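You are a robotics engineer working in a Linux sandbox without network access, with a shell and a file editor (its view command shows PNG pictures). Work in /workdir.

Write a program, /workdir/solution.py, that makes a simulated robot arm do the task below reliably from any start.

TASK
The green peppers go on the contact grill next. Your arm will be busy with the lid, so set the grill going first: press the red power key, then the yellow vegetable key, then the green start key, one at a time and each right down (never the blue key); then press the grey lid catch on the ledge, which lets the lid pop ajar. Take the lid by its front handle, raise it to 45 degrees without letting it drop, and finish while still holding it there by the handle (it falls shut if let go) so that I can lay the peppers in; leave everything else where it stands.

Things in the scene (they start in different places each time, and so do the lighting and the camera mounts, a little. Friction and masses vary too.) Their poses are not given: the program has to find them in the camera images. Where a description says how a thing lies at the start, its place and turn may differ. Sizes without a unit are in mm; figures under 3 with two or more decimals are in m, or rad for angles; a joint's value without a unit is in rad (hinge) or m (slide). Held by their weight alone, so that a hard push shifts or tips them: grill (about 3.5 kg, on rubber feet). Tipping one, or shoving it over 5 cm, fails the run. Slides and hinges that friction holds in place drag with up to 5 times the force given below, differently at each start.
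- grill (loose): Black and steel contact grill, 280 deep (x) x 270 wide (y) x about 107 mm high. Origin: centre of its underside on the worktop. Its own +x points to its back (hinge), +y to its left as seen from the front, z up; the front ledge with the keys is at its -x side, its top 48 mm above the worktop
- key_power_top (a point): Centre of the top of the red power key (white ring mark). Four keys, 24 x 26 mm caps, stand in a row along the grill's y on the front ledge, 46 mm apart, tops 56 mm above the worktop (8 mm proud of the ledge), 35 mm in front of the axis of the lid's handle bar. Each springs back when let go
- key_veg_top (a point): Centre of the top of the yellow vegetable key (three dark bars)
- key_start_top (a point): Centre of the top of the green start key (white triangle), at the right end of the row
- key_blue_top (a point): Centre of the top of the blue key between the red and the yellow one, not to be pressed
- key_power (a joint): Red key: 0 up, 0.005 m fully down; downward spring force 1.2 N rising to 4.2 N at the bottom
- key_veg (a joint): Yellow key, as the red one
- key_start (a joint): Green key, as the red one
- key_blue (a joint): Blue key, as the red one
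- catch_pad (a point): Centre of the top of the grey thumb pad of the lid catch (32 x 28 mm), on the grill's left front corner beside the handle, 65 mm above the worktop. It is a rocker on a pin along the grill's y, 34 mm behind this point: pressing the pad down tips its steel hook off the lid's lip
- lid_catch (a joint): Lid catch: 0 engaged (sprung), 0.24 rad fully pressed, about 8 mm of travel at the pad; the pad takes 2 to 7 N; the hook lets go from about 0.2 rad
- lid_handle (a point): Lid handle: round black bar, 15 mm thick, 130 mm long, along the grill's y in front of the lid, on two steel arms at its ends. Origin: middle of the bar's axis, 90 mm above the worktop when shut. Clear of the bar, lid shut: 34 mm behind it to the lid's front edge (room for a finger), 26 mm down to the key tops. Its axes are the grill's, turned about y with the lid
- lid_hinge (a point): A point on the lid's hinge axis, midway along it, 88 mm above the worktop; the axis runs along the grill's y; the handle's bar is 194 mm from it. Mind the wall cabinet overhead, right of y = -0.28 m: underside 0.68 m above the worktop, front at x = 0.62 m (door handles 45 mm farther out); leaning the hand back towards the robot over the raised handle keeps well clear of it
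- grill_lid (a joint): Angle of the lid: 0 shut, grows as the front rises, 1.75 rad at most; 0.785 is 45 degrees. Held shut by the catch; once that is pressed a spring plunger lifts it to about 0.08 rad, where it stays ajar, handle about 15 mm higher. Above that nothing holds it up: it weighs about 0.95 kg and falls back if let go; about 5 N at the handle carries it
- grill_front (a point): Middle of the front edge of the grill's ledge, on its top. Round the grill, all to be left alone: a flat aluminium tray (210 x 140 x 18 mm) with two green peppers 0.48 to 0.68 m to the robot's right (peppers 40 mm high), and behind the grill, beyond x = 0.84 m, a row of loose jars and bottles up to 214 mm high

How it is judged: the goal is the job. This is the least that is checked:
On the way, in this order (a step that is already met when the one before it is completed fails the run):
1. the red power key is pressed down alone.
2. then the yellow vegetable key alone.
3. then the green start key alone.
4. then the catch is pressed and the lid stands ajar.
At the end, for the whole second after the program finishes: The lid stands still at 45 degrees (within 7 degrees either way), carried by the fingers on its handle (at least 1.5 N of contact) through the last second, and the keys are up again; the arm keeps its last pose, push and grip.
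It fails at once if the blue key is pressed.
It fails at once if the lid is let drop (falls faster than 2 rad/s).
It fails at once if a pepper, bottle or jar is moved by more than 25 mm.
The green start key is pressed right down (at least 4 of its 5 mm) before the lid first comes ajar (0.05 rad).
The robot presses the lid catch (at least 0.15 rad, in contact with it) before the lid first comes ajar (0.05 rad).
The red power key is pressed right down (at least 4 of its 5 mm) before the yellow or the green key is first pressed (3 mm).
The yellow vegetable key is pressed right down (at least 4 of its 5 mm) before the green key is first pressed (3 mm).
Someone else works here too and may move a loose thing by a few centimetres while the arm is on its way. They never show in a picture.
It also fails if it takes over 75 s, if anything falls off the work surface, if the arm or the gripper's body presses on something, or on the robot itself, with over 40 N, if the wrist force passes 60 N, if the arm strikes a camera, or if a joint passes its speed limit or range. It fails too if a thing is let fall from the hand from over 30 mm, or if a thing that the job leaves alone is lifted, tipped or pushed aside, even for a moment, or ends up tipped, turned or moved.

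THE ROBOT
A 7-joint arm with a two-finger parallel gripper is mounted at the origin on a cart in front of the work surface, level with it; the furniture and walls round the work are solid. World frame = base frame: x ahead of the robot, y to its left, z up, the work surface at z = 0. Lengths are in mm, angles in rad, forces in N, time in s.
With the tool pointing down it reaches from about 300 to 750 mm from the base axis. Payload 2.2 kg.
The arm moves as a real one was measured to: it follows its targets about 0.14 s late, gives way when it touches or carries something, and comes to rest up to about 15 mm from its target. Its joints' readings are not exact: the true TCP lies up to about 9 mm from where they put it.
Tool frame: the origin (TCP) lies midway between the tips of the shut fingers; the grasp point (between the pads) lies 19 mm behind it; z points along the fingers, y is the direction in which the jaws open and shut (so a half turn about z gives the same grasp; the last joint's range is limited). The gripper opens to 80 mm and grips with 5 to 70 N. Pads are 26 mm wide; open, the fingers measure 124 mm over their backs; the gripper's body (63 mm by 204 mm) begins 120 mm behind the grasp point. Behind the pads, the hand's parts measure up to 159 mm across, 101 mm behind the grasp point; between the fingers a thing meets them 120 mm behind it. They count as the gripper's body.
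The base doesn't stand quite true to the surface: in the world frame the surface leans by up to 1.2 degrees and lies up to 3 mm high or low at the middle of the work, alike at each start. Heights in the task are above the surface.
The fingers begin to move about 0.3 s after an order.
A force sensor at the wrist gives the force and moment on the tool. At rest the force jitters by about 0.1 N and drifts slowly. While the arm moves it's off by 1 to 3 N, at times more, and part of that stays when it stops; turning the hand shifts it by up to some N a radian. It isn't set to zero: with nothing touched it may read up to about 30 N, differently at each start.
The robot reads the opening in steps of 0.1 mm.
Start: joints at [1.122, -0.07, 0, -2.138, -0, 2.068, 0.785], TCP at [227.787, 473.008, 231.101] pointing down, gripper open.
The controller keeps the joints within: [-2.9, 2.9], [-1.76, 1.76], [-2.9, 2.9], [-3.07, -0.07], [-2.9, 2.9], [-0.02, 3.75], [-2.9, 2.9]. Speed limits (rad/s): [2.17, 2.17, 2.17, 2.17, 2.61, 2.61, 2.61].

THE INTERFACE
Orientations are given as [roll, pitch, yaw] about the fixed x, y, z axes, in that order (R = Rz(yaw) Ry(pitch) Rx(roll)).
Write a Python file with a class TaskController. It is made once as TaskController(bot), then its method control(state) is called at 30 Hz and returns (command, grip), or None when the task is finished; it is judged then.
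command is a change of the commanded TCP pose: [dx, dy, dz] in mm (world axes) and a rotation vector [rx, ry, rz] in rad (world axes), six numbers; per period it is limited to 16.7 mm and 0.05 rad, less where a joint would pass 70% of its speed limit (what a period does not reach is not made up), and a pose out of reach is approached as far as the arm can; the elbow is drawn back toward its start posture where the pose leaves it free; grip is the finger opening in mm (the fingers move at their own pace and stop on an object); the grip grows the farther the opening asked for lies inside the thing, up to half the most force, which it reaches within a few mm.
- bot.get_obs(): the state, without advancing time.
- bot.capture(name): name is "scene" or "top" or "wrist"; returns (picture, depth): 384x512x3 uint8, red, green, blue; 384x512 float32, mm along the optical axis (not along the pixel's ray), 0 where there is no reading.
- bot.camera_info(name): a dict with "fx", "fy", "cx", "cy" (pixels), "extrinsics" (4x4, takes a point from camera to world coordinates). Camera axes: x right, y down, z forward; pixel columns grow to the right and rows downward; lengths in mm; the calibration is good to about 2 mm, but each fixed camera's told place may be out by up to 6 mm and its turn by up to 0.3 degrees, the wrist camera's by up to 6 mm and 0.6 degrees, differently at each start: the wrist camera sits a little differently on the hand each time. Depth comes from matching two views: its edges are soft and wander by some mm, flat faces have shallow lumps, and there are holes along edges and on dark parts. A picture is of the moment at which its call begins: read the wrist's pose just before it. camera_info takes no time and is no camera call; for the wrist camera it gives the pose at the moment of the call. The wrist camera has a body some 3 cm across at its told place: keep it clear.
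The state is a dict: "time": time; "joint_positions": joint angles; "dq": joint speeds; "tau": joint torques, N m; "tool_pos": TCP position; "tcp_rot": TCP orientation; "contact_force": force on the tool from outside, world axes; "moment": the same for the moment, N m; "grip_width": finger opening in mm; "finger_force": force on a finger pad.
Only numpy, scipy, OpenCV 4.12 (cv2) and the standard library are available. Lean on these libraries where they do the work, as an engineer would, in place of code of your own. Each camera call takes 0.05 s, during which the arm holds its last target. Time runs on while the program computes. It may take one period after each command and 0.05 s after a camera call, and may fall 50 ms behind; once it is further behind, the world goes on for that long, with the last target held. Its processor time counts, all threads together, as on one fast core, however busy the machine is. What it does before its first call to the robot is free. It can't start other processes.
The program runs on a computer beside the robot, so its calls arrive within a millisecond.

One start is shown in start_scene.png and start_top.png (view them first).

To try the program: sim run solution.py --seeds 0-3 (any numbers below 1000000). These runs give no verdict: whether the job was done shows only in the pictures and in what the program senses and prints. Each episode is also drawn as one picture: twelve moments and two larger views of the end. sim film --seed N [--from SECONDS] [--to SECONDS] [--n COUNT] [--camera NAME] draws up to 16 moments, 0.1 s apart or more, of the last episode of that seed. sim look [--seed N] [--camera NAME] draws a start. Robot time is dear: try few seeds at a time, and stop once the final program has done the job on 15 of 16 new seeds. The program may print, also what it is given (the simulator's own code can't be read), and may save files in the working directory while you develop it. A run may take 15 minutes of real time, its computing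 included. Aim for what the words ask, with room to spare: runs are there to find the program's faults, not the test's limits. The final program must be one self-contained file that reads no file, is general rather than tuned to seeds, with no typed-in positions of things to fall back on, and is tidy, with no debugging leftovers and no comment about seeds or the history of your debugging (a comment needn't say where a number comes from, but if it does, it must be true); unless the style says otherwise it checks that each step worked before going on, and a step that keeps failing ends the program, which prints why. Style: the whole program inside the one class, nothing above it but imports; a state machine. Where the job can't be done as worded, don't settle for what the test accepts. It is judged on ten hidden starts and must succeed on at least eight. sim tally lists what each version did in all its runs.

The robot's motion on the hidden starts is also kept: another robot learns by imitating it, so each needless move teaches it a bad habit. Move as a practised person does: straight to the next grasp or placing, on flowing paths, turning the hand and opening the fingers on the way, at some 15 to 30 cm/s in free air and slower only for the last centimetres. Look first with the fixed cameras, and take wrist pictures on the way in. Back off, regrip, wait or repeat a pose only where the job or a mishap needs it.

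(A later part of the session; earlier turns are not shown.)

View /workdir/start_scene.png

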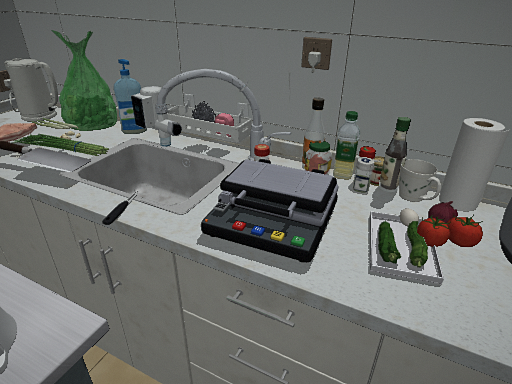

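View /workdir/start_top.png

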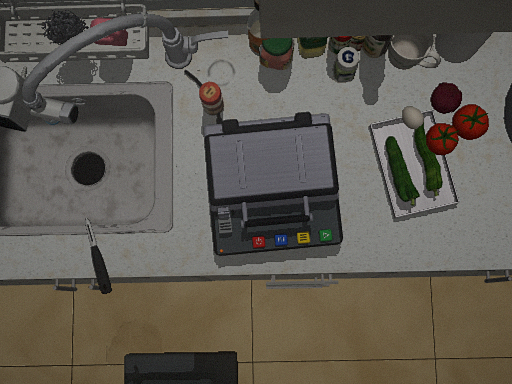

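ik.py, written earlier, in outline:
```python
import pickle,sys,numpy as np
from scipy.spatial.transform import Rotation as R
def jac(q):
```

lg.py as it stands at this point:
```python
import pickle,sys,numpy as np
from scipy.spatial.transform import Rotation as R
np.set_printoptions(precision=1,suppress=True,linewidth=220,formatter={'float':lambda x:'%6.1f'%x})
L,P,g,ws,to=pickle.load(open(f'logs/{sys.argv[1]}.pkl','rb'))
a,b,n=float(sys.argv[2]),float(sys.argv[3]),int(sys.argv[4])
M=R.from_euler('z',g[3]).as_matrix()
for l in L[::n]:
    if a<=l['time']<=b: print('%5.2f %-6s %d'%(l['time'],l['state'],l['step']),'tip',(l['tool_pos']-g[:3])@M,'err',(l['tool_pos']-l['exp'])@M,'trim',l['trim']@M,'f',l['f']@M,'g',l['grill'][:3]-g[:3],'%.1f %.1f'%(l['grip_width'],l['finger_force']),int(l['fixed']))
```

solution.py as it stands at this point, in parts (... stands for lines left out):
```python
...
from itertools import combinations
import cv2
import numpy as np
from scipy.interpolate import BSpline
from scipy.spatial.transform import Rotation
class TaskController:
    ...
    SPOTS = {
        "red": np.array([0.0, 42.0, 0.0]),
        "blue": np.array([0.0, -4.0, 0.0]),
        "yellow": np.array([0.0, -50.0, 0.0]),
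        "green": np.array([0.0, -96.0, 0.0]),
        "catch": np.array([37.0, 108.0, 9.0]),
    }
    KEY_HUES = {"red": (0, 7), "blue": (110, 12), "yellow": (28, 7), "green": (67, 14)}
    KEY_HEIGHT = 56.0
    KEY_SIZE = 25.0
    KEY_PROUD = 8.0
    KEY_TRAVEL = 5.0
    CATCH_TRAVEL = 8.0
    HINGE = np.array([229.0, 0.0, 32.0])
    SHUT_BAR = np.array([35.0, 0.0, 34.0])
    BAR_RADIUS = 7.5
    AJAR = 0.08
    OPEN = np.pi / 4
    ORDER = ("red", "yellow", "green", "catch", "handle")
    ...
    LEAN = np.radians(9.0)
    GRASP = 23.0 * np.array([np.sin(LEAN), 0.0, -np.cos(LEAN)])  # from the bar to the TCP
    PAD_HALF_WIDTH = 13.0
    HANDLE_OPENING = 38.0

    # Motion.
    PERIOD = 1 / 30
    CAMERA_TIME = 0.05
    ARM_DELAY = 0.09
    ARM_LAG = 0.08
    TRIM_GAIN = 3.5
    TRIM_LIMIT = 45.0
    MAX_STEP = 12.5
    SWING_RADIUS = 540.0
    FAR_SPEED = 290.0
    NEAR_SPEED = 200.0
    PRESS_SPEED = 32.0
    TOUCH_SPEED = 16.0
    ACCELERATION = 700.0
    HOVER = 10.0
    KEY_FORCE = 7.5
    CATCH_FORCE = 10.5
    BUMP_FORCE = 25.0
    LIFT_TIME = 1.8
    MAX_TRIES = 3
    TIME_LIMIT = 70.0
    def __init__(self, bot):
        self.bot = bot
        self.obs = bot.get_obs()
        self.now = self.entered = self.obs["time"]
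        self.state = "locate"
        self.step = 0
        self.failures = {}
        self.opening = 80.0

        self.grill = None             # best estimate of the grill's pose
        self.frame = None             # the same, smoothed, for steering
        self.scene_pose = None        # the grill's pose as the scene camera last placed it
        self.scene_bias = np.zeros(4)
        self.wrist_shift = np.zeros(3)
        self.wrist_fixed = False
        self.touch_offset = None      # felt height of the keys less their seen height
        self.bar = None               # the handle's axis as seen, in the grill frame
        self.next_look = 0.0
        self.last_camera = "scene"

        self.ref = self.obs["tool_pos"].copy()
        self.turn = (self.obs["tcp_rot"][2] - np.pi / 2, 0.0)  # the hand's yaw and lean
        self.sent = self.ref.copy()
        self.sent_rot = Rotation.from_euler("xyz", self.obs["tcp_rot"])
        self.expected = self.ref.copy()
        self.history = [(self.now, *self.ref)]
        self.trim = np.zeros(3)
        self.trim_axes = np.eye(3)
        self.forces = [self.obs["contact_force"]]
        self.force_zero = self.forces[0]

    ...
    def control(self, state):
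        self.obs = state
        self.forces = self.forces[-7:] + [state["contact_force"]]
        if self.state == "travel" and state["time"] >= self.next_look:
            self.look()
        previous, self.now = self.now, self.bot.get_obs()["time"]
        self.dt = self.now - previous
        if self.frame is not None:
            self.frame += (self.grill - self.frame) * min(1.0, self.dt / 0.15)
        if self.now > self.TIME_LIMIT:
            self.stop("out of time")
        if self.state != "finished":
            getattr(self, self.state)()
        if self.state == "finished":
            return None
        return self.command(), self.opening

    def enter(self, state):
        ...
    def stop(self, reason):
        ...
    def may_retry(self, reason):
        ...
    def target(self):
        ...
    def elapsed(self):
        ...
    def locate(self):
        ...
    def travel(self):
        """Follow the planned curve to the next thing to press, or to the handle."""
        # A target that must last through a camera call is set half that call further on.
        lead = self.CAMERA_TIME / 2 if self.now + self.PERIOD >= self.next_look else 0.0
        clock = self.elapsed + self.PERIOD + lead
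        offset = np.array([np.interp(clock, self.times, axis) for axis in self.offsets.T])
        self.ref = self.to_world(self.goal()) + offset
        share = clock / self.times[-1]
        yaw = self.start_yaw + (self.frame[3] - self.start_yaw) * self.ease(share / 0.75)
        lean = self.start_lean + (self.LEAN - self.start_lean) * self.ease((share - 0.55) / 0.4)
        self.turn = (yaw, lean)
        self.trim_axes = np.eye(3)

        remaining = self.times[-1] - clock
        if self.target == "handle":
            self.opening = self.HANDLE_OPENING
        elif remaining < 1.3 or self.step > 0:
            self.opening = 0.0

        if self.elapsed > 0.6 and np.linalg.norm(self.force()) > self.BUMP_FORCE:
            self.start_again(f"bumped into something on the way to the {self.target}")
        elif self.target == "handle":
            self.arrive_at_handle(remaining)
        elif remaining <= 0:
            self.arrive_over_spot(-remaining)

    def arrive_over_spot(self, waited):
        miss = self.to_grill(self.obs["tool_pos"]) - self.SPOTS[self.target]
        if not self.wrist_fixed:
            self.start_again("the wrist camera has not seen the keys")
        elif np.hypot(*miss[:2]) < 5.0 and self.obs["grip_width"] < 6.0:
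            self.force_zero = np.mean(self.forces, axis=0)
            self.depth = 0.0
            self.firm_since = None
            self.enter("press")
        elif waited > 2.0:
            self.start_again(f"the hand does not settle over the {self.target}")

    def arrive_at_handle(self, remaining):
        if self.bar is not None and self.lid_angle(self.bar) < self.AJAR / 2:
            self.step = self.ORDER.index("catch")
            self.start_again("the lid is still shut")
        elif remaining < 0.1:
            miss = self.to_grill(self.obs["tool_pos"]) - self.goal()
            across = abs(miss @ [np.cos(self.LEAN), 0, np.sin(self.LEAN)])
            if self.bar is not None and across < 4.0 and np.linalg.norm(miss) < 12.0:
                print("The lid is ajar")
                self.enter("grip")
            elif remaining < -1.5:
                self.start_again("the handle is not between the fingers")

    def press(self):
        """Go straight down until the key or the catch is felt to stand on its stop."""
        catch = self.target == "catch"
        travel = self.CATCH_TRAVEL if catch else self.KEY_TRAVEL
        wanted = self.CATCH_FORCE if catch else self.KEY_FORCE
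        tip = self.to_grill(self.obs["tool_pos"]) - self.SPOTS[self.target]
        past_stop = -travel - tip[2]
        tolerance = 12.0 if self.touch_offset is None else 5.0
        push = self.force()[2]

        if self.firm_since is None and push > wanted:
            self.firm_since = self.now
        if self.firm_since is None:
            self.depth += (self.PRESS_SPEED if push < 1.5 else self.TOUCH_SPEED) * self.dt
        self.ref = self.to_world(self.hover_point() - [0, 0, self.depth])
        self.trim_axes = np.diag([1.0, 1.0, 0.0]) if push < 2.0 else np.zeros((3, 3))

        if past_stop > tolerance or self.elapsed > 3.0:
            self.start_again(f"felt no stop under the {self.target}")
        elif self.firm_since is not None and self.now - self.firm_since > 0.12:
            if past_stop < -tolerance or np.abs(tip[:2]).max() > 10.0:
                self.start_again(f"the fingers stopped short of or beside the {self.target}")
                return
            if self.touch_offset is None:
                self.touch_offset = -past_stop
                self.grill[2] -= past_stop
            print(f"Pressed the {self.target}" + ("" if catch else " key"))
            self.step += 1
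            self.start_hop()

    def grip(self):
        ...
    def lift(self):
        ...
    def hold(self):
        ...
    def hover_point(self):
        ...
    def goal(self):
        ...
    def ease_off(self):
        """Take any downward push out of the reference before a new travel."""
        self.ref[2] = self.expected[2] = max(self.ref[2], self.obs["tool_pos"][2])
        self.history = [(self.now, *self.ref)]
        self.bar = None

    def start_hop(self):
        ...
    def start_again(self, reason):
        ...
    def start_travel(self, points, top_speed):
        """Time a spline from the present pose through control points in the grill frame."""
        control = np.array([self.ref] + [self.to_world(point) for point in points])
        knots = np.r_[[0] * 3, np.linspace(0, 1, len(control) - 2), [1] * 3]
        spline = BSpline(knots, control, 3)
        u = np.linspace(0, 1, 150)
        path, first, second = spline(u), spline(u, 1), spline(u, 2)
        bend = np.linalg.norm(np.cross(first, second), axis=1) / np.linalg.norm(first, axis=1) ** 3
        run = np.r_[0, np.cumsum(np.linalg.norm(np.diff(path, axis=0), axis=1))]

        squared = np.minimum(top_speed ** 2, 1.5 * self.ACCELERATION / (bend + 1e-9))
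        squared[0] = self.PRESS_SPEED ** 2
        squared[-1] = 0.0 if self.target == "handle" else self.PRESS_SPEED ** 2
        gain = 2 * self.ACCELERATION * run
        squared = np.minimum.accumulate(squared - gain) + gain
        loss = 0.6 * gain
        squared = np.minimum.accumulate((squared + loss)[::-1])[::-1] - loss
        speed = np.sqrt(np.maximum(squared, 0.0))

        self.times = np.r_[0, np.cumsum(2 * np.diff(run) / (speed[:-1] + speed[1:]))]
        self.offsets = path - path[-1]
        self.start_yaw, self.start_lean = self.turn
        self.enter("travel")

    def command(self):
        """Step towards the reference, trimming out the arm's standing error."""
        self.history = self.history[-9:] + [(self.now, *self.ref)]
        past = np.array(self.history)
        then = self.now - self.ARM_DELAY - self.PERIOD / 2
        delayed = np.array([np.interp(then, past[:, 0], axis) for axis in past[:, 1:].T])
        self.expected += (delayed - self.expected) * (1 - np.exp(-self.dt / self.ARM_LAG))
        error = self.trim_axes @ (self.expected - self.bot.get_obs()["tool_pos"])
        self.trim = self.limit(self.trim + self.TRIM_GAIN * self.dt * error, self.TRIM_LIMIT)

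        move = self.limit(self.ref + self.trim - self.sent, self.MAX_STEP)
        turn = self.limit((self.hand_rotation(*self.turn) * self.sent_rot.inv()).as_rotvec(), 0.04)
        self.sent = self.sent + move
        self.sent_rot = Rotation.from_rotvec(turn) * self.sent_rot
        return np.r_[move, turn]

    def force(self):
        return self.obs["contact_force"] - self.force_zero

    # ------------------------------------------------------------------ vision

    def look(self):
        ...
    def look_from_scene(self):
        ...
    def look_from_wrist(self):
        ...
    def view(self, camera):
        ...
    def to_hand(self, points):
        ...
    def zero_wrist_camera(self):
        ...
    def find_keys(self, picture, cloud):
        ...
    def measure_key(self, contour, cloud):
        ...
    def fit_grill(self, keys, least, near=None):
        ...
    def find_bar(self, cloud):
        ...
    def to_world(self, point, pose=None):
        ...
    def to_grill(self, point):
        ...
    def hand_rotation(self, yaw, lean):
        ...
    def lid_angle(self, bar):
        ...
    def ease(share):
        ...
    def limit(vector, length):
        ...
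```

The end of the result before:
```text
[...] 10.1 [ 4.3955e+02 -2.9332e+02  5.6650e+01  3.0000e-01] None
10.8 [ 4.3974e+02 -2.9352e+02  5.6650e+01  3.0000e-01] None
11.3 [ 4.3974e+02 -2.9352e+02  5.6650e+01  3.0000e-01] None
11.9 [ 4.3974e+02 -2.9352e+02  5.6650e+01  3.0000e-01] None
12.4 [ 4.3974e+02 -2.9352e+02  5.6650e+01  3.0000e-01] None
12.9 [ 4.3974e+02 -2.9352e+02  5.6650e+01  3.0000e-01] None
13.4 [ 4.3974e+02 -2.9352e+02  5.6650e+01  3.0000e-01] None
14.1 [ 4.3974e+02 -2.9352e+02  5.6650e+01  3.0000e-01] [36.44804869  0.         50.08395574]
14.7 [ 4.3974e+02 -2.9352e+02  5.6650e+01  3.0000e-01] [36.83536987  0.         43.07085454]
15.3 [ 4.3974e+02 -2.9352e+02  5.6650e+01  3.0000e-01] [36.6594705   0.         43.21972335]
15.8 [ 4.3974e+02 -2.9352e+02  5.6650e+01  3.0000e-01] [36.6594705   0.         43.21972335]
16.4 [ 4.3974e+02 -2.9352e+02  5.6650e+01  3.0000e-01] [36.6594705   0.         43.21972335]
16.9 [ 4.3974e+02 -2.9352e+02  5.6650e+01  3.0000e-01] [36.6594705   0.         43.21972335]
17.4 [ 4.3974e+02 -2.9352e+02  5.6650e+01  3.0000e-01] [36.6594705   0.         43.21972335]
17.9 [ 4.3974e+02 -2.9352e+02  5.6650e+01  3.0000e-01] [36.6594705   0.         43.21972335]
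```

```bash
cd /workdir; cat > fit.py <<'E'
from ik import *
from scipy.signal import savgol_filter as sg
def load(name):
    if name=='ex':
        l=pickle.load(open('ex.pkl','rb'))[0]; t=np.array([x['time'] for x in l]); c=np.array([x['cmd'][:3] for x in l])[1:]; tc=t[1:]-1/30; ok=t>3
    else:
        l=pickle.load(open(f'logs/{name}.pkl','rb'))[0]; t=np.array([x['time'] for x in l]); c=np.array([x['sent'] for x in l])[:-1]; tc=t[1:]-1/30
        ok=np.array([x['time']>3.9 and x['finger_force']<.1 for x in l])
    return l,t,c,tc,ok
for name in sys.argv[1:]:
  l,t,c,tc,ok=load(name); p=np.array([x['tool_pos'] for x in l]); 
  V=np.array([jac(x['joint_positions'])[0][:3]@x['dq']*1000 for x in l])
  tt=np.arange(t[0],t[-1],1/60); I=lambda t,a:np.array([np.interp(tt,t,x) for x in a.T]).T
  P=I(t,p); v=sg(P,7,2,deriv=1,delta=1/60,axis=0); a=sg(P,11,3,deriv=2,delta=1/60,axis=0); OK=np.interp(tt,t,ok*1.)>.99
  from ik import jac
  for d in(0,.03,.06,.09):
    C=np.array([np.interp(tt-d,tc+1/60,x) for x in c.T]).T; e=C-P
    ang=np.arctan2(P[:,1],P[:,0]); rot=lambda x:np.c_[x[:,0]*np.cos(ang)+x[:,1]*np.sin(ang),-x[:,0]*np.sin(ang)+x[:,1]*np.cos(ang),x[:,2]]
    e,vv,aa=rot(e),rot(v),rot(a); o=[]
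    for i in range(3):
        X=np.c_[vv[:,i],aa[:,i],np.tanh(vv[:,i]/5),np.ones(len(tt))][OK]; w=np.linalg.lstsq(X,e[OK,i],rcond=None)[0]
        o.append('tau %.3f m %.4f f %.1f c %.1f res %.2f'%(*w,np.std(X@w-e[OK,i])))
    print(name,d,' | '.join(o))
  X=np.c_[vv,aa,np.tanh(vv/5),np.ones(len(tt))][OK]; C=np.array([np.interp(tt-.03,tc+1/60,x) for x in c.T]).T; e=rot(C-P); w=np.linalg.lstsq(X,e[OK],rcond=None)[0]; print((w*np.r_[[100]*3,[1000]*3,1,1,1,1][:,None]).T,np.std(X@w-e[OK],0))
E
python3 fit.py ex 0
```

```text
ex 0 tau 0.189 m 0.0176 f 5.6 c 0.6 res 3.50 | tau 0.137 m 0.0141 f 0.3 c -1.9 res 1.50 | tau 0.199 m 0.0210 f -0.0 c 1.4 res 2.85
ex 0.03 tau 0.171 m 0.0130 f 5.1 c 0.6 res 3.46 | tau 0.113 m 0.0104 f -0.0 c -2.0 res 1.48 | tau 0.177 m 0.0170 f -0.1 c 1.3 res 2.54
ex 0.06 tau 0.150 m 0.0088 f 4.7 c 0.6 res 3.45 | tau 0.088 m 0.0073 f -0.2 c -2.0 res 1.53 | tau 0.153 m 0.0134 f -0.1 c 1.3 res 2.31
ex 0.09 tau 0.126 m 0.0051 f 4.4 c 0.7 res 3.48 | tau 0.061 m 0.0049 f -0.3 c -2.0 res 1.61 | tau 0.127 m 0.0104 f -0.1 c 1.3 res 2.16
[[  4.77  -6.66  -0.52   3.91  -1.27   6.23   5.28   0.61   0.18   1.55]
 [ -0.40  11.27  -0.62   0.40  10.58   1.83   0.49   0.22   0.57  -1.89]
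 [ -4.51  -3.04  16.42  -6.09   3.35  12.10  -2.83   1.11   0.47   1.87]] [  2.90   1.43   1.43]
0 0 tau 0.198 m 0.0146 f 4.0 c 1.7 res 5.01 | tau 0.149 m 0.0163 f 1.3 c -3.2 res 2.38 | tau 0.153 m 0.0226 f 2.3 c -9.6 res 4.22
0 0.03 tau 0.173 m 0.0099 f 3.8 c 1.6 res 4.76 | tau 0.126 m 0.0122 f 1.1 c -3.2 res 2.17 | tau 0.140 m 0.0184 f 2.2 c -9.4 res 3.69
0 0.06 tau 0.146 m 0.0055 f 3.7 c 1.4 res 4.61 | tau 0.101 m 0.0085 f 1.0 c -3.2 res 2.16 | tau 0.123 m 0.0144 f 2.1 c -9.3 res 3.42
0 0.09 tau 0.118 m 0.0019 f 3.7 c 1.2 res 4.51 | tau 0.074 m 0.0054 f 1.0 c -3.2 res 2.19 | tau 0.103 m 0.0107 f 2.0 c -9.2 res 3.29
[[ 15.19  -0.93  -3.92   9.88  -4.03  -1.74   3.98  -0.31  -1.62   1.57]
 [  0.80  12.33  -2.32  -2.01   8.29   1.99  -1.20   0.44   1.11  -2.60]
 [ -1.44  -1.01  13.95   0.20   1.66  18.57  -2.06   0.16   2.12  -8.79]] [  2.18   1.65   2.79]
```

```bash
cd /workdir; python3 - <<'E'
s=open('solution.py').read()
def rep(a,b):
    global s
    assert s.count(a)==1,(s.count(a),a); s=s.replace(a,b)
rep('''    ARM_DELAY = 0.09
    ARM_LAG = 0.08
    TRIM_GAIN = 3.5
''','''    ARM_DELAY = 0.06
    ARM_LAG = np.array([0.135, 0.11, 0.14])      # the arm as a damped mass, along x, y and z
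    ARM_INERTIA = np.array([0.007, 0.008, 0.014])
    TRIM_GAIN = 2.2
''')
rep("MAX_STEP = 12.5","MAX_STEP = 11.5")
rep("FAR_SPEED = 290.0","FAR_SPEED = 280.0")
rep("NEAR_SPEED = 200.0","NEAR_SPEED = 190.0\n    UPRIGHT_SPEED = 140.0")
rep("ACCELERATION = 700.0","ACCELERATION = 600.0")
rep('''        squared[0] =''','''        steepness = np.abs(first[:, 2]) / np.linalg.norm(first, axis=1)
        squared = np.minimum(squared, (self.UPRIGHT_SPEED / (steepness + 1e-9)) ** 2)
        squared[0] =''')
rep("1.5 * self.ACCELERATION / (bend","self.ACCELERATION / (bend")
a=s.index("        self.history = self.history[-9:]"); b=s.index("        turn = self.limit(")
s=s[:a]+'''        self.predict()
        error = self.trim_axes @ (self.expected - self.bot.get_obs()["tool_pos"])
        self.trim = self.limit(self.trim + self.TRIM_GAIN * self.dt * error, self.TRIM_LIMIT)
        move = self.limit(self.ref + self.trim - self.sent, self.MAX_STEP)
'''+s[b:]
rep('''        return np.r_[move, turn]
''','''        self.history = self.history[-9:] + [(self.now, self.sent - self.trim)]
        return np.r_[move, turn]

    def predict(self):
        """Advance the place where an arm with lag, but without standing error, would be."""
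        times = [time for time, _ in self.history]
        for time in np.linspace(self.now - self.dt, self.now, 8, endpoint=False):
            index = max(np.searchsorted(times, time - self.ARM_DELAY, side="right") - 1, 0)
            pull = self.history[index][1] - self.expected - self.ARM_LAG * self.expected_speed
            self.expected_speed += pull / self.ARM_INERTIA * self.dt / 8
            self.expected += self.expected_speed * self.dt / 8
''')
rep('''        self.history = [(self.now, *self.ref)]
        self.trim =''','''        self.expected_speed = np.zeros(3)
        self.history = [(self.now, self.ref.copy())]
        self.trim =''')
rep('''        self.history = [(self.now, *self.ref)]
        self.bar''','''        self.expected_speed[2] = 0.0
        self.history = [(self.now, self.ref.copy())]
        self.bar''')
rep('''self.history = self.history[-9:] + [(self.now, self.sent - self.trim)]''','''self.history = self.history[-9:] + [(self.now, self.ref.copy())]''')
rep('''        miss = self.to_grill(self.obs["tool_pos"]) - self.SPOTS[self.target]
''','''        miss = self.to_grill(self.resting_place()) - self.goal()
''')
rep('''            miss = self.to_grill(self.obs["tool_pos"]) - self.goal()
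''','''            miss = self.to_grill(self.resting_place()) - self.goal()
''')
rep('''    def force(self):''','''    def resting_place(self):
        """Where the TCP will be once it has caught up with the reference."""
        return self.bot.get_obs()["tool_pos"] + self.ref - self.expected

    def force(self):''')
rep("np.hypot(*miss[:2]) < 5.0","np.hypot(*miss[:2]) < 6.5")
rep("elif remaining < 0.1:","elif remaining < 0.15:")
rep("across < 4.0 and","across < 5.0 and")
rep("np.diag([1.0, 1.0, 0.0]) if push < 2.0 else np.zeros((3, 3))","np.eye(3) * (push < 1.5)")
rep('''        if self.state == "travel" and state["time"] >= self.next_look:
            self.look()
''','''        if self.look_due:
            self.look()
        self.look_due = False
''')
rep('''        lead = self.CAMERA_TIME / 2 if self.now + self.PERIOD >= self.next_look else 0.0
        clock = self.elapsed + self.PERIOD + lead
''','''        self.look_due = self.now >= self.next_look
        clock = self.elapsed + self.PERIOD + self.look_due * self.CAMERA_TIME / 2
''')
rep("        self.next_look = 0.0\n","        self.next_look = 0.0\n        self.look_due = False\n")
open('solution.py','w').write(s)
E
cat > ang.py <<'E'
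import pickle,sys,numpy as np
from scipy.spatial.transform import Rotation as R
for n in sys.argv[1:]:
    L,P,g,ws,to=pickle.load(open(f'logs/{n}.pkl','rb'))
    c=[p for p in P if p[1]=='wrist'][-1][3].reshape(-1,3); c=c[np.isfinite(c[:,0])]; p=(c-g[:3])@R.from_euler('z',g[3]).as_matrix()
    r=p-[229,0,32]; al=(-r[:,0]+r[:,2])/2**.5; up=(r[:,0]+r[:,2])/2**.5
    def slope(q):
        for i in range(4):
            X=np.c_[q[:,:2],np.ones(len(q))]; w=np.linalg.lstsq(X,q[:,2],rcond=None)[0]; e=X@w-q[:,2]; q=q[abs(e)<2*e.std()]
        return np.degrees(np.arctan(-w[0]))
    lid=slope(p[(al>30)&(al<125)&(up>5)&(up<35)&(p[:,1]>35)&(p[:,1]<115)])
    bars=[l['bar'][[0,2]].round(1).tolist() for a,l in zip(L,L[1:]) if l['bar'] is not None and a['bar'] is not l['bar']]
    l=L[-1]; print(n,'lid by camera %.1f'%lid,'t %.1f'%l['time'],bars)
E
cat solution.py wrap.txt > dev.py; sim run dev.py --seeds 3; python3 lg.py 1 2.6 30 3; python3 ang.py 0 1
```

```text
seed 3: ran (19.12 s)
  peaks (forces smoothed over 0.04 s; joint_speed as a share of its limit): {'wrist_N': 14.51, 'joint_speed': 0.37}
  printed:
    Pressed the red key
    Pressed the yellow key
    Pressed the green key
    Pressed the catch
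    The lid is ajar
    Holding the lid at 45.2 degrees
    log 1 grill [ 4.3978e+02 -2.9361e+02  5.6410e+01  3.0000e-01] bias [ 0.42 -5.93 -0.03 -0.03] touch -3.4804621091191645 bar [36.87360445  0.         50.23440441]
seed 3 drawn, picture: /workdir/pics/film_10_3.png
1 run
 2.65 travel 0 tip [  47.6  221.3  141.0] err [  -4.0   -3.5    0.4] trim [  -3.8    6.8    4.6] f [   0.0    0.7   -1.6] g [   1.2    2.9   -1.3] 80.0 0.0 0
 2.80 travel 0 tip [  31.5  187.0  138.2] err [  -2.3    1.2    1.0] trim [  -2.8    7.2    4.4] f [  -1.4   -0.1   -0.9] g [   3.1    0.7    5.8] 80.0 0.0 1
 2.90 travel 0 tip [  23.5  166.3  137.3] err [  -0.6    6.0    1.3] trim [  -2.6    6.2    4.1] f [  -1.2    1.7   -1.1] g [   3.1    0.7    5.8] 80.0 0.0 1
 3.05 travel 0 tip [   9.5  128.2  135.1] err [  -2.6    9.3    1.2] trim [  -2.1    3.4    3.7] f [  -2.2   -1.1   -0.3] g [   3.1    0.7    5.8] 73.8 0.0 1
 3.15 travel 0 tip [   2.3  106.5  131.9] err [  -4.5   11.7    1.8] trim [  -1.2    1.0    3.4] f [  -2.2    1.3    0.5] g [   3.1    0.7    5.8] 64.2 0.0 1
 3.25 travel 0 tip [   0.2   87.5  124.8] err [  -2.9   20.7    6.9] trim [  -0.0   -3.1    2.8] f [  -1.7   -0.8    0.1] g [   0.9   -0.1    5.4] 54.3 0.0 1
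 3.40 travel 0 tip [   0.3   66.1  106.0] err [  -2.0   11.3    0.4] trim [   0.5   -5.7    2.7] f [  -2.1   -0.3   -0.0] g [   0.9   -0.1    5.4] 39.4 0.0 1
 3.50 travel 0 tip [   2.0   57.5   91.0] err [   0.5    9.3   -0.7] trim [   0.6   -7.9    2.8] f [  -1.6   -0.1   -0.2] g [   0.9   -0.1    5.4] 29.4 0.0 1
 3.65 travel 0 tip [   3.3   48.2   68.6] err [   2.4    4.6   -0.5] trim [  -0.3   -9.9    3.0] f [  -0.7    0.1    0.1] g [   0.9   -0.1    5.4] 14.3 0.0 1
 3.75 travel 0 tip [   3.3   43.5   54.9] err [   2.4    1.1    0.1] trim [  -0.8  -10.4    3.0] f [  -1.1    0.7   -0.1] g [   0.9   -0.1    5.4] 4.3 0.0 1
 3.90 travel 0 tip [   1.7   38.8   36.3] err [   0.8   -2.9    1.8] trim [  -1.3   -9.8    2.6] f [  -0.9    0.3   -0.5] g [  -0.2    1.5    3.5] 0.5 0.0 1
 4.00 press  0 tip [   0.3   37.7   26.3] err [  -0.4   -4.2    2.6] trim [  -1.3   -9.0    2.1] f [  -0.2   -0.5   -0.2] g [  -0.2    1.5    3.5] 0.5 0.0 1
 4.10 press  0 tip [  -0.1   37.6   19.0] err [  -0.7   -5.0    3.2] trim [  -1.1   -7.9    1.4] f [  -0.4    0.1   -0.2] g [  -0.2    1.5    3.5] 0.5 0.0 1
 4.20 press  0 tip [   0.3   38.1   14.1] err [  -0.2   -5.1    3.4] trim [  -1.1   -6.8    0.6] f [   0.4    0.2   -0.4] g [  -0.2    1.5    3.5] 0.5 0.0 1
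 4.30 press  0 tip [   0.8   38.9   10.4] err [   0.4   -4.6    3.1] trim [  -1.1   -5.7   -0.1] f [  -0.1    0.1   -0.0] g [  -0.2    1.5    3.5] 0.5 0.0 1
 4.40 press  0 tip [   1.0   39.8    7.1] err [   0.6   -3.7    2.4] trim [  -1.2   -4.9   -0.6] f [  -0.4    0.1    0.1] g [  -0.2    1.5    3.5] 0.5 0.0 1
 4.50 press  0 tip [   0.8   40.7    3.7] err [   0.5   -2.8    1.6] trim [  -1.4   -4.2   -1.0] f [  -0.5    0.4    0.0] g [  -0.2    1.5    3.5] 0.5 0.0 1
 4.60 press  0 tip [   0.7   41.4    0.3] err [   0.4   -2.1    1.1] trim [  -1.5   -3.7   -1.3] f [  -0.4    0.0    1.4] g [  -0.2    1.5    3.5] 0.5 0.7 1
 4.70 press  0 tip [   0.8   41.2   -2.2] err [   0.5   -2.3    1.8] trim [  -1.5   -3.7   -1.3] f [  -1.2    0.7    2.9] g [  -0.2    1.5    3.5] 0.5 1.4 1
 4.80 press  0 tip [   0.9   41.2   -3.7] err [   0.6   -2.3    3.2] trim [  -1.5   -3.7   -1.3] f [  -1.7    1.0    3.3] g [  -0.2    1.5    3.5] 0.5 1.9 1
 4.90 press  0 tip [   0.9   41.1   -4.4] err [   0.6   -2.4    4.9] trim [  -1.5   -3.7   -1.3] f [  -2.7    1.9    6.6] g [  -0.2    1.5    3.5] 0.5 3.2 1
 5.00 press  0 tip [   0.9   41.0   -4.8] err [   0.7   -2.5    6.3] trim [  -1.5   -3.7   -1.3] f [  -3.9    3.1   11.0] g [  -0.2    1.5    3.5] 0.5 5.7 1
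 5.10 travel 1 tip [   1.0   41.0   -5.0] err [   0.7   -2.5    0.0] trim [  -1.5   -3.5   -1.3] f [  -4.8    3.3   13.6] g [  -0.2    1.5    0.0] 0.5 7.0 1
 5.20 travel 1 tip [   1.2   40.5   -4.0] err [   0.9   -3.0    0.8] trim [  -1.7   -2.9   -1.5] f [  -1.7    2.1    3.7] g [  -0.2    1.5    0.0] 0.5 2.0 1
 5.30 travel 1 tip [   1.1   40.5   -3.0] err [   0.8   -2.9   -0.3] trim [  -1.9   -2.2   -1.5] f [  -0.5    2.0    2.2] g [  -0.2    1.5    0.0] 0.5 1.7 1
 5.40 travel 1 tip [   1.1   40.5    1.5] err [   0.8   -1.0   -7.3] trim [  -2.2   -1.5   -0.6] f [  -0.1    1.3   -0.2] g [  -0.2    1.5    0.0] 0.5 0.2 1
 5.55 travel 1 tip [   1.0   35.2   13.6] err [   0.8   -2.1   -5.8] trim [  -2.3   -1.0    0.5] f [   0.3    0.6   -0.8] g [  -0.2    1.5    0.0] 0.5 0.0 1
 5.65 travel 1 tip [   0.6   26.8   22.0] err [   0.5   -2.2   -6.1] trim [  -2.5   -0.6    1.9] f [   0.2    1.0    0.3] g [  -0.2    1.5    0.0] 0.5 0.0 1
 5.80 travel 1 tip [  -1.5    6.6   35.0] err [  -1.1    1.7    0.3] trim [  -2.4   -0.7    2.6] f [  -0.6    0.8   -0.2] g [   0.6    0.8    0.0] 0.5 0.0 1
 5.90 travel 1 tip [  -4.4  -10.0   40.6] err [  -3.7    3.3    5.3] trim [  -1.7   -1.3    1.7] f [  -1.4    0.9    0.6] g [   0.6    0.8    0.0] 0.5 0.0 1
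 6.05 travel 1 tip [  -6.3  -32.6   38.7] err [  -5.7    4.5    7.3] trim [  -0.0   -2.7   -0.7] f [  -1.1   -0.7    1.3] g [   0.6    0.8    0.0] 0.5 0.0 1
 6.15 travel 1 tip [  -6.0  -41.0   30.2] err [  -5.6    5.4    3.9] trim [   1.2   -3.8   -1.8] f [  -0.9   -0.8    0.3] g [   0.6    0.8    0.0] 0.5 0.0 1
 6.25 press  1 tip [  -4.7  -44.2   18.9] err [  -5.0    6.3    2.9] trim [   2.8   -5.7   -1.7] f [   0.2    0.9   -0.6] g [   0.2    0.6    0.0] 0.5 0.0 1
 6.40 press  1 tip [  -2.4  -46.2    6.9] err [  -2.9    4.0   -4.0] trim [   3.5   -6.7   -0.9] f [   0.8    1.1   -1.7] g [   0.2    0.6    0.0] 0.5 0.0 1
 6.50 press  1 tip [  -0.6  -47.4    4.3] err [  -1.2    2.3   -3.9] trim [   3.9   -7.3    0.0] f [   0.4    0.8   -0.7] g [   0.2    0.6    0.0] 0.5 0.0 1
 6.60 press  1 tip [   0.7  -48.4    3.7] err [   0.2    1.0   -2.5] trim [   3.9   -7.6    0.7] f [   0.6    0.8    0.0] g [   0.2    0.6    0.0] 0.5 0.0 1
 6.70 press  1 tip [   1.2  -49.2    3.0] err [   0.8    0.2   -0.9] trim [   3.8   -7.7    1.0] f [   0.4    1.0   -0.1] g [   0.2    0.6    0.0] 0.5 0.0 1
 6.80 press  1 tip [   1.3  -49.3    1.8] err [   0.9    0.2    0.6] trim [   3.6   -7.7    1.0] f [  -0.3    1.2    0.9] g [   0.2    0.6    0.0] 0.5 0.8 1
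 6.90 press  1 tip [   1.3  -49.4    0.4] err [   1.0    0.1    2.3] trim [   3.5   -7.7    0.8] f [  -0.6    1.7    1.6] g [   0.2    0.6    0.0] 0.5 1.2 1
 7.00 press  1 tip [   1.4  -49.4   -1.4] err [   1.0    0.1    3.9] trim [   3.5   -7.7    0.8] f [  -0.8    1.7    2.9] g [   0.2    0.6    0.0] 0.5 1.6 1
 7.10 press  1 tip [   1.4  -49.4   -2.7] err [   1.1    0.0    5.4] trim [   3.5   -7.7    0.8] f [  -1.5    2.2    4.4] g [   0.2    0.6    0.0] 0.5 2.6 1
 7.20 press  1 tip [   1.5  -49.5   -3.1] err [   1.1   -0.0    7.2] trim [   3.5   -7.7    0.8] f [  -2.4    3.2    8.0] g [   0.2    0.6    0.0] 0.5 4.3 1
 7.30 press  1 tip [   1.5  -49.6   -3.3] err [   1.2   -0.1    8.7] trim [   3.5   -7.7    0.8] f [  -3.4    4.1    9.9] g [   0.2    0.6    0.0] 0.5 5.2 1
 7.40 travel 2 tip [   1.7  -49.8   -3.1] err [   1.3   -0.4    0.2] trim [   3.3   -7.7    0.7] f [  -3.7    5.0    7.9] g [   0.2    0.6    0.0] 0.5 4.6 1
 7.50 travel 2 tip [   2.7  -51.2   -1.3] err [   2.3   -1.7    1.3] trim [   2.9   -7.4    0.5] f [  -0.5    2.2    2.3] g [   0.2    0.6    0.0] 0.5 1.7 1
 7.60 travel 2 tip [   4.2  -53.5    2.5] err [   3.8   -3.7    0.9] trim [   2.1   -6.8    0.3] f [  -0.2    1.4    0.2] g [   0.2    0.6    0.0] 0.5 0.6 1
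 7.75 travel 2 tip [   5.6  -59.2   14.2] err [   5.3   -6.2   -2.1] trim [   0.5   -4.9    0.6] f [   0.3    1.0   -0.7] g [   0.2    0.6    0.0] 0.5 0.0 1
 7.85 travel 2 tip [   5.3  -64.8   22.7] err [   5.1   -6.6   -4.0] trim [  -0.6   -3.4    1.4] f [  -0.1    0.4    0.1] g [   0.2    0.6    0.0] 0.5 0.0 1
 7.95 travel 2 tip [   3.6  -72.5   29.6] err [   3.7    1.5   -5.5] trim [  -1.8   -2.1    2.5] f [   0.4    1.1    0.2] g [  -0.2    0.1    0.0] 0.5 0.0 1
 8.10 travel 2 tip [  -0.4  -84.1   33.9] err [   0.0    1.6   -0.1] trim [  -1.9   -2.1    2.7] f [   0.3    0.1    0.6] g [  -0.2    0.1    0.0] 0.5 0.0 1
 8.20 press  2 tip [  -2.9  -88.0   29.1] err [  -2.3    5.4    1.1] trim [  -1.6   -3.1    2.6] f [  -0.7   -0.2   -0.4] g [  -0.2    0.1    0.0] 0.5 0.0 1
 8.35 press  2 tip [  -4.3  -89.6   16.8] err [  -3.8    7.2    1.2] trim [  -0.4   -5.4    2.2] f [   0.4    0.2   -0.7] g [  -0.2    0.1    0.0] 0.5 0.0 1
 8.45 press  2 tip [  -3.3  -90.7   10.3] err [  -3.0    5.8    1.0] trim [   0.3   -6.8    1.9] f [   0.2    0.3   -1.1] g [  -0.2    0.1    0.0] 0.5 0.0 1
 8.55 press  2 tip [  -1.7  -92.0    5.7] err [  -1.6    4.0    0.9] trim [   0.8   -7.9    1.7] f [   0.6    0.3   -1.2] g [  -0.2    0.1    0.0] 0.5 0.0 1
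 8.65 press  2 tip [  -0.5  -93.3    2.5] err [  -0.4    2.5    0.9] trim [   1.0   -8.5    1.5] f [   0.1    1.2    0.8] g [  -0.2    0.1    0.0] 0.5 0.8 1
 8.75 press  2 tip [  -0.2  -93.8    0.5] err [  -0.1    2.0    1.8] trim [   1.0   -8.8    1.3] f [  -0.7    2.0    1.7] g [  -0.2    0.1    0.0] 0.5 1.3 1
 8.85 press  2 tip [  -0.2  -93.8   -0.6] err [  -0.1    2.0    3.4] trim [   1.0   -8.8    1.3] f [  -0.9    2.1    2.3] g [  -0.2    0.1    0.0] 0.5 1.6 1
 8.95 press  2 tip [  -0.2  -93.8   -1.3] err [  -0.0    2.0    5.3] trim [   1.0   -8.8    1.3] f [  -1.0    2.2    2.9] g [  -0.2    0.1    0.0] 0.5 1.8 1
 9.05 press  2 tip [  -0.1  -93.8   -1.8] err [  -0.0    2.0    6.8] trim [   1.0   -8.8    1.3] f [  -1.1    2.6    3.0] g [  -0.2    0.1    0.0] 0.5 2.0 1
 9.15 press  2 tip [  -0.1  -93.9   -2.2] err [   0.0    2.0    8.1] trim [   1.0   -8.8    1.3] f [  -1.8    3.0    5.5] g [  -0.2    0.1    0.0] 0.5 3.1 1
 9.25 press  2 tip [  -0.1  -93.9   -2.2] err [   0.0    2.0    9.5] trim [   1.0   -8.8    1.3] f [  -2.2    3.4    6.2] g [  -0.2    0.1    0.0] 0.5 3.5 1
 9.35 press  2 tip [  -0.1  -93.9   -2.3] err [   0.0    2.0   11.0] trim [   1.0   -8.8    1.3] f [  -2.4    3.7    6.8] g [  -0.2    0.1    0.0] 0.5 3.8 1
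 9.45 press  2 tip [  -0.1  -93.9   -2.4] err [   0.0    1.9   12.4] trim [   1.0   -8.8    1.3] f [  -2.6    3.7    7.3] g [  -0.2    0.1    0.0] 0.5 4.1 1
 9.55 press  2 tip [  -0.1  -94.0   -2.4] err [   0.0    1.9   14.0] trim [   1.0   -8.8    1.3] f [  -2.7    4.0    8.1] g [  -0.2    0.1    0.0] 0.5 4.4 1
 9.65 travel 3 tip [  -0.1  -93.9   -2.5] err [   0.0    1.9   -0.0] trim [   1.0   -9.0    1.3] f [  -2.7    4.1    8.4] g [  -0.2    0.1    0.0] 0.5 4.6 1
 9.75 travel 3 tip [   0.4  -95.3   -1.3] err [   0.6    0.6    1.0] trim [   0.9   -9.2    1.2] f [  -0.7    2.7    2.7] g [  -0.2    0.1    0.0] 0.5 1.8 1
 9.85 travel 3 tip [   2.1  -98.2    2.2] err [   2.2   -2.5    1.7] trim [   0.6   -8.9    0.9] f [  -0.2    0.8    0.5] g [  -0.2    0.1    0.0] 0.5 0.8 1
 9.95 travel 3 tip [   3.2  -99.8    8.3] err [   3.9   -8.1   -5.0] trim [  -0.7   -6.9    0.9] f [   0.5   -0.4   -0.9] g [  -0.2    0.4    0.0] 0.5 0.0 1
10.10 travel 3 tip [   5.4  -96.2   21.3] err [   6.8  -11.6   -3.2] trim [  -2.0   -4.6    1.4] f [   0.9   -0.7   -0.7] g [  -0.2    0.4    0.0] 0.5 0.0 1
10.20 travel 3 tip [   5.1  -85.3   28.2] err [   7.7  -13.1   -5.4] trim [  -3.7   -1.8    2.4] f [   0.3   -0.6   -0.2] g [  -0.2    0.4    0.0] 0.5 0.0 1
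10.35 travel 3 tip [   1.1  -55.0   33.6] err [   5.7  -10.7   -6.9] trim [  -5.8    2.0    4.7] f [   0.0    0.1   -1.0] g [  -0.2    0.4    0.0] 0.5 0.0 1
10.45 travel 3 tip [  -2.2  -33.0   35.7] err [   3.4   -7.7   -5.7] trim [  -6.8    3.9    6.0] f [  -0.8    0.1   -1.3] g [  -0.2    0.4    0.0] 0.5 0.0 1
10.60 travel 3 tip [  -5.5    2.1   38.4] err [   1.4   -2.4   -2.5] trim [  -7.4    5.2    7.2] f [  -0.1    0.4   -1.0] g [   0.0    0.0    0.0] 0.5 0.0 1
10.70 travel 3 tip [  -6.3   23.8   40.1] err [   0.7    0.9   -0.4] trim [  -7.6    5.2    7.4] f [   0.4    0.3   -1.1] g [   0.0    0.0    0.0] 0.5 0.0 1
10.80 travel 3 tip [  -6.2   44.5   41.4] err [  -0.7   -6.6    0.7] trim [  -7.6    4.3    7.1] f [  -0.5    0.7   -0.8] g [   0.0    0.0    0.0] 0.5 0.0 1
10.95 travel 3 tip [  -2.8   73.6   42.9] err [  -0.3    3.7    1.7] trim [  -7.6    3.5    6.8] f [  -0.0    0.7   -1.2] g [   0.0    0.0    0.0] 0.5 0.0 1
11.05 travel 3 tip [   2.9   90.2   43.9] err [  -0.3    3.4    2.0] trim [  -7.5    2.7    6.4] f [  -0.5    1.2   -0.4] g [   0.0    0.0    0.0] 0.5 0.0 1
11.20 travel 3 tip [  16.4  107.1   44.5] err [  -0.8    2.1    2.5] trim [  -7.3    1.9    5.6] f [   1.1    1.7   -1.0] g [   0.0    0.0    0.0] 0.5 0.0 1
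11.30 travel 3 tip [  23.6  111.9   44.3] err [  -2.5    2.1    4.2] trim [  -6.9    1.4    4.8] f [   0.5    0.8   -0.9] g [   0.0    0.0    0.0] 0.5 0.0 1
11.45 press  3 tip [  28.4  112.0   37.8] err [  -6.3    2.1    6.5] trim [  -5.2    0.7    2.9] f [  -0.5   -0.4    0.1] g [   0.0    0.0    0.0] 0.5 0.0 1
11.55 press  3 tip [  28.6  111.0   30.2] err [  -8.1    2.2    5.9] trim [  -3.5    0.2    1.5] f [  -0.3   -1.0    0.2] g [   0.0    0.0    0.0] 0.5 0.0 1
11.65 press  3 tip [  28.6  110.4   22.8] err [  -8.5    2.3    4.2] trim [  -1.7   -0.3    0.4] f [   0.1   -1.6   -0.5] g [   0.0    0.0    0.0] 0.5 0.0 1
11.75 press  3 tip [  29.1  110.5   16.6] err [  -8.0    2.6    2.1] trim [   0.1   -0.8   -0.2] f [   0.1   -1.0   -0.7] g [   0.0    0.0    0.0] 0.5 0.0 1
11.85 press  3 tip [  30.0  111.0   11.8] err [  -7.1    3.0    0.5] trim [   1.8   -1.4   -0.4] f [   0.1   -0.8   -0.7] g [   0.0    0.0    0.0] 0.5 0.0 1
11.95 press  3 tip [  31.1  111.2    8.2] err [  -6.0    3.2   -0.2] trim [   2.7   -1.9   -0.4] f [  -1.9   -0.1    3.6] g [   0.0    0.0    0.0] 0.5 2.2 1
12.05 press  3 tip [  31.1  110.9    6.8] err [  -5.9    2.9    1.2] trim [   2.7   -1.9   -0.4] f [  -2.9    0.6    4.2] g [   0.0    0.0    0.0] 0.5 2.3 1
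12.15 press  3 tip [  31.0  110.9    6.5] err [  -6.0    2.9    3.5] trim [   2.7   -1.9   -0.4] f [  -3.0    0.4    4.5] g [   0.0    0.0    0.0] 0.5 2.4 1
12.25 press  3 tip [  31.0  110.9    6.3] err [  -6.0    2.9    5.4] trim [   2.7   -1.9   -0.4] f [  -2.9    0.4    4.6] g [   0.0    0.0    0.0] 0.5 2.3 1
12.35 press  3 tip [  30.9  110.9    5.5] err [  -6.1    2.9    6.3] trim [   2.7   -1.9   -0.4] f [  -3.2    0.6    4.8] g [   0.0    0.0    0.0] 0.5 2.5 1
12.45 press  3 tip [  30.7  110.9    4.2] err [  -6.3    2.9    6.4] trim [   2.7   -1.9   -0.4] f [  -3.3    0.6    4.8] g [   0.0    0.0    0.0] 0.5 2.6 1
12.55 press  3 tip [  30.6  110.8    2.6] err [  -6.4    2.8    6.3] trim [   2.7   -1.9   -0.4] f [  -3.6    0.9    5.1] g [   0.0    0.0    0.0] 0.5 2.8 1
12.65 press  3 tip [  30.5  110.8    0.9] err [  -6.5    2.8    6.2] trim [   2.7   -1.9   -0.4] f [  -3.5    0.6    4.9] g [   0.0    0.0    0.0] 0.5 2.8 1
12.75 press  3 tip [  30.6  110.6   -1.0] err [  -6.4    2.6    5.8] trim [   2.7   -1.9   -0.4] f [  -3.0    0.3    3.8] g [   0.0    0.0    0.0] 0.5 2.3 1
12.85 press  3 tip [  30.7  110.5   -3.0] err [  -6.3    2.5    5.5] trim [   2.7   -1.9   -0.4] f [  -5.0    2.1   10.1] g [   0.0    0.0    0.0] 0.5 5.9 1
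12.95 press  3 tip [  30.7  110.5   -3.0] err [  -6.3    2.5    7.1] trim [   2.7   -1.9   -0.4] f [  -5.4    2.8   10.5] g [   0.0    0.0    0.0] 0.5 5.8 1
13.05 travel 4 tip [  30.7  110.5   -3.0] err [  -6.3    2.5    0.0] trim [   3.2   -2.1   -0.4] f [  -5.6    2.7   10.6] g [   0.0    0.0    0.0] 0.5 5.9 1
13.15 travel 4 tip [  30.8  110.4   -2.4] err [  -6.1    2.4    0.4] trim [   4.5   -2.6   -0.5] f [  -5.0    1.9    5.6] g [   0.0    0.0    0.0] 0.5 3.5 1
13.25 travel 4 tip [  32.0  109.6   -0.2] err [  -4.8    1.6   -0.1] trim [   5.7   -3.1   -0.5] f [  -4.1    0.7    2.9] g [   0.0    0.0    0.0] 0.5 2.2 1
13.35 travel 4 tip [  35.6  107.1    6.4] err [   0.1   -0.5   -6.9] trim [   5.8   -2.8   -0.1] f [  -0.5   -1.4   -0.2] g [   0.0    0.0    0.0] 0.5 0.0 1
13.50 travel 4 tip [  40.7  103.4   23.5] err [   6.4   -3.7   -3.3] trim [   4.6   -2.1    0.6] f [   1.0   -0.2   -0.7] g [   0.0    0.0    0.0] 11.3 0.0 1
13.60 travel 4 tip [  40.6  101.4   38.0] err [   7.9   -4.2   -3.6] trim [   3.0   -1.2    1.4] f [  -0.1   -1.3   -1.8] g [   0.0    0.0    0.0] 21.1 0.0 1
13.75 travel 4 tip [  36.7   95.6   61.6] err [   7.5   -3.2   -2.2] trim [   0.4   -0.0    2.2] f [  -0.9   -1.0    1.2] g [   0.0    0.0    0.0] 35.5 0.0 1
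13.85 travel 4 tip [  32.7   88.3   75.0] err [   6.2   -1.7   -1.0] trim [  -1.0    0.5    2.5] f [  -0.6   -0.9   -0.1] g [   0.0    0.0    0.0] 37.7 0.0 1
14.00 travel 4 tip [  26.2   68.4   88.9] err [   3.7    2.8    0.9] trim [  -2.6    0.1    2.5] f [  -0.5   -0.3    0.7] g [   0.0    0.0    0.0] 38.0 0.0 1
14.10 travel 4 tip [  21.7   52.6   94.3] err [   0.8    5.4    3.3] trim [  -3.0   -0.9    1.9] f [  -1.2   -0.1    0.8] g [   0.0    0.0    0.0] 38.0 0.0 1
14.20 travel 4 tip [  18.8   36.2   94.2] err [  -2.7   14.2    6.9] trim [  -2.2   -3.2    0.6] f [  -0.7   -1.1    0.4] g [   0.0    0.0    0.0] 38.0 0.0 1
14.35 travel 4 tip [  17.9   18.2   80.8] err [  -5.6    7.8    1.6] trim [  -1.0   -4.9    0.1] f [  -0.3   -1.4    0.3] g [   0.0    0.0    0.0] 38.0 0.0 1
14.45 travel 4 tip [  21.3    9.5   65.9] err [  -5.7    5.9   -1.5] trim [   0.2   -6.4    0.2] f [  -0.2   -0.6   -0.1] g [   0.0    0.0    0.0] 38.0 0.0 1
14.60 travel 4 tip [  27.8    1.7   43.1] err [  -5.7    1.6   -4.1] trim [   2.2   -7.3    1.5] f [  -0.1   -1.7   -0.6] g [   0.0    0.0    0.0] 38.0 0.0 1
14.70 grip   4 tip [  32.0   -0.4   32.6] err [  -4.9   -0.3   -3.8] trim [   3.3   -7.4    2.3] f [  -0.4   -0.8   -0.8] g [   0.0    0.0    0.0] 38.0 0.0 1
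14.80 grip   4 tip [  35.3   -1.5   27.1] err [  -3.9   -1.5   -2.1] trim [   4.3   -7.1    3.0] f [  -0.1   -1.5   -0.9] g [   0.0    0.0    0.0] 38.0 0.0 1
14.90 grip   4 tip [  37.8   -2.1   26.3] err [  -2.4   -2.3    0.3] trim [   4.9   -6.7    3.1] f [  -0.5   -1.1   -0.6] g [   0.0    0.0    0.0] 38.0 0.0 1
15.00 grip   4 tip [  39.6   -2.7   27.5] err [  -0.9   -2.9    2.0] trim [   5.2   -6.1    2.7] f [  -0.4   -0.9   -0.1] g [   0.0    0.0    0.0] 38.0 0.0 1
15.10 grip   4 tip [  40.8   -2.8   28.1] err [   0.2   -2.9    2.0] trim [   5.3   -5.4    2.3] f [  -0.4   -1.3    0.2] g [   0.0    0.0    0.0] 34.6 0.0 1
15.20 grip   4 tip [  41.3   -2.3   28.2] err [   0.8   -2.3    1.2] trim [   5.1   -4.9    1.9] f [  -0.2   -1.1    0.1] g [   0.0    0.0    0.0] 25.6 0.0 1
15.30 grip   4 tip [  41.8   -1.9   28.1] err [   1.3   -1.9    0.6] trim [   5.0   -4.7    1.9] f [  -1.5   -1.3    0.1] g [   0.0    0.0    0.0] 15.7 1.0 1
15.40 lift   4 tip [  41.1   -1.9   27.9] err [   0.6   -1.9    0.2] trim [   5.0   -4.7    1.8] f [  -3.0    0.1    1.7] g [   0.0    0.0    0.0] 11.8 35.0 1
15.50 lift   4 tip [  41.1   -1.9   27.9] err [   0.6   -1.9    0.2] trim [   5.0   -4.7    1.8] f [  -2.6    0.3    1.6] g [   0.0    0.0    0.0] 11.8 35.0 1
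15.60 lift   4 tip [  41.1   -1.9   27.9] err [   0.5   -1.9   -0.3] trim [   5.0   -4.7    1.8] f [  -2.7    0.2    1.6] g [   0.0    0.0    0.0] 11.8 35.0 1
15.70 lift   4 tip [  41.1   -1.9   28.0] err [   0.3   -1.9   -2.1] trim [   5.1   -4.7    2.1] f [  -2.1   -0.9   -1.1] g [   0.0    0.0    0.0] 11.8 35.0 1
15.80 lift   4 tip [  41.2   -1.8   29.5] err [  -0.2   -1.8   -4.5] trim [   5.2   -4.7    2.9] f [  -2.0   -1.6   -3.9] g [   0.0    0.0    0.0] 11.8 35.0 1
15.90 lift   4 tip [  41.6   -1.7   32.3] err [  -0.8   -1.8   -7.6] trim [   5.6   -4.7    4.3] f [  -3.9   -1.4   -4.8] g [   0.0    0.0    0.0] 11.8 35.0 1
16.00 lift   4 tip [  42.1   -1.6   36.6] err [  -1.8   -1.7  -10.9] trim [   6.2   -4.7    6.4] f [  -4.1   -1.5   -5.5] g [   0.0    0.0    0.0] 11.8 35.0 1
16.10 lift   4 tip [  43.2   -1.4   44.3] err [  -2.8   -1.5  -12.1] trim [   7.1   -4.7    8.9] f [  -5.6   -0.6   -5.9] g [   0.0    0.0    0.0] 11.8 35.0 1
16.20 lift   4 tip [  45.3   -1.2   55.4] err [  -3.4   -1.3  -10.8] trim [   8.1   -4.7   11.3] f [  -5.2   -0.7   -5.2] g [   0.0    0.0    0.0] 11.8 35.0 1
16.30 lift   4 tip [  48.7   -1.0   68.6] err [  -3.6   -1.2   -7.9] trim [   9.0   -4.7   13.2] f [  -5.9   -0.9   -3.7] g [   0.0    0.0    0.0] 11.8 35.0 1
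16.40 lift   4 tip [  53.4   -0.9   82.7] err [  -3.1   -1.1   -4.3] trim [   9.7   -4.7   14.4] f [  -6.8   -0.7   -3.7] g [   0.0    0.0    0.0] 11.8 35.0 1
16.50 lift   4 tip [  59.0   -0.7   96.2] err [  -2.4   -1.0   -1.1] trim [  10.0   -4.7   15.0] f [  -6.1   -0.3   -3.3] g [   0.0    0.0    0.0] 11.8 35.0 1
16.60 lift   4 tip [  64.9   -0.6  108.2] err [  -1.8   -1.0    1.0] trim [  10.1   -4.7   15.1] f [  -5.6    0.3   -3.0] g [   0.0    0.0    0.0] 11.8 35.0 1
16.70 lift   4 tip [  70.8   -0.6  118.2] err [  -1.5   -0.9    1.9] trim [  10.1   -4.7   15.1] f [  -5.6   -0.7   -1.8] g [   0.0    0.0    0.0] 11.8 35.0 1
16.80 lift   4 tip [  76.2   -0.5  126.6] err [  -1.8   -0.9    2.0] trim [  10.0   -4.7   15.0] f [  -4.7    0.3   -3.2] g [   0.0    0.0    0.0] 11.8 35.0 1
16.90 lift   4 tip [  81.5   -0.4  133.9] err [  -2.1   -0.8    2.1] trim [  10.0   -4.7   15.0] f [  -4.6    0.5   -2.8] g [   0.0    0.0    0.0] 11.8 35.0 1
17.00 lift   4 tip [  86.5   -0.4  140.3] err [  -2.0   -0.7    2.5] trim [  10.0   -4.7   14.9] f [  -4.2   -0.6   -2.2] g [   0.0    0.0    0.0] 11.8 35.0 1
17.10 lift   4 tip [  90.8   -0.3  145.5] err [  -1.7   -0.7    3.0] trim [   9.9   -4.7   14.8] f [  -2.9   -0.5   -2.8] g [   0.0    0.0    0.0] 11.8 35.0 1
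17.20 lift   4 tip [  93.9   -0.3  149.0] err [  -1.6   -0.6    3.2] trim [   9.7   -4.7   14.7] f [  -2.7   -0.5   -2.9] g [   0.0    0.0    0.0] 11.8 35.0 1
17.30 lift   4 tip [  95.2   -0.3  150.4] err [  -1.8   -0.5    2.9] trim [   9.6   -4.7   14.5] f [  -3.0   -1.0   -3.0] g [   0.0    0.0    0.0] 11.8 35.0 1
17.40 hold   4 tip [  95.3   -0.3  150.5] err [  -2.2   -0.4    2.6] trim [   9.5   -4.7   14.5] f [  -3.0   -0.8   -3.1] g [   0.0    0.0    0.0] 11.8 35.0 1
17.50 hold   4 tip [  95.3   -0.3  150.5] err [  -2.3   -0.4    2.8] trim [   9.5   -4.7   14.5] f [  -2.9   -0.8   -3.0] g [   0.0    0.0    0.0] 11.8 35.0 1
17.60 hold   4 tip [  95.3   -0.3  150.5] err [  -2.2   -0.3    3.1] trim [   9.5   -4.7   14.5] f [  -2.8   -0.8   -3.0] g [   0.0    0.0    0.0] 11.8 35.0 1
0 lid by camera 44.1 t 18.3 [[37.7, 50.5], [36.4, 50.1], [36.8, 43.1], [36.7, 43.2]]
1 lid by camera 44.2 t 17.7 [[37.1, 51.0], [36.9, 50.2]]
```

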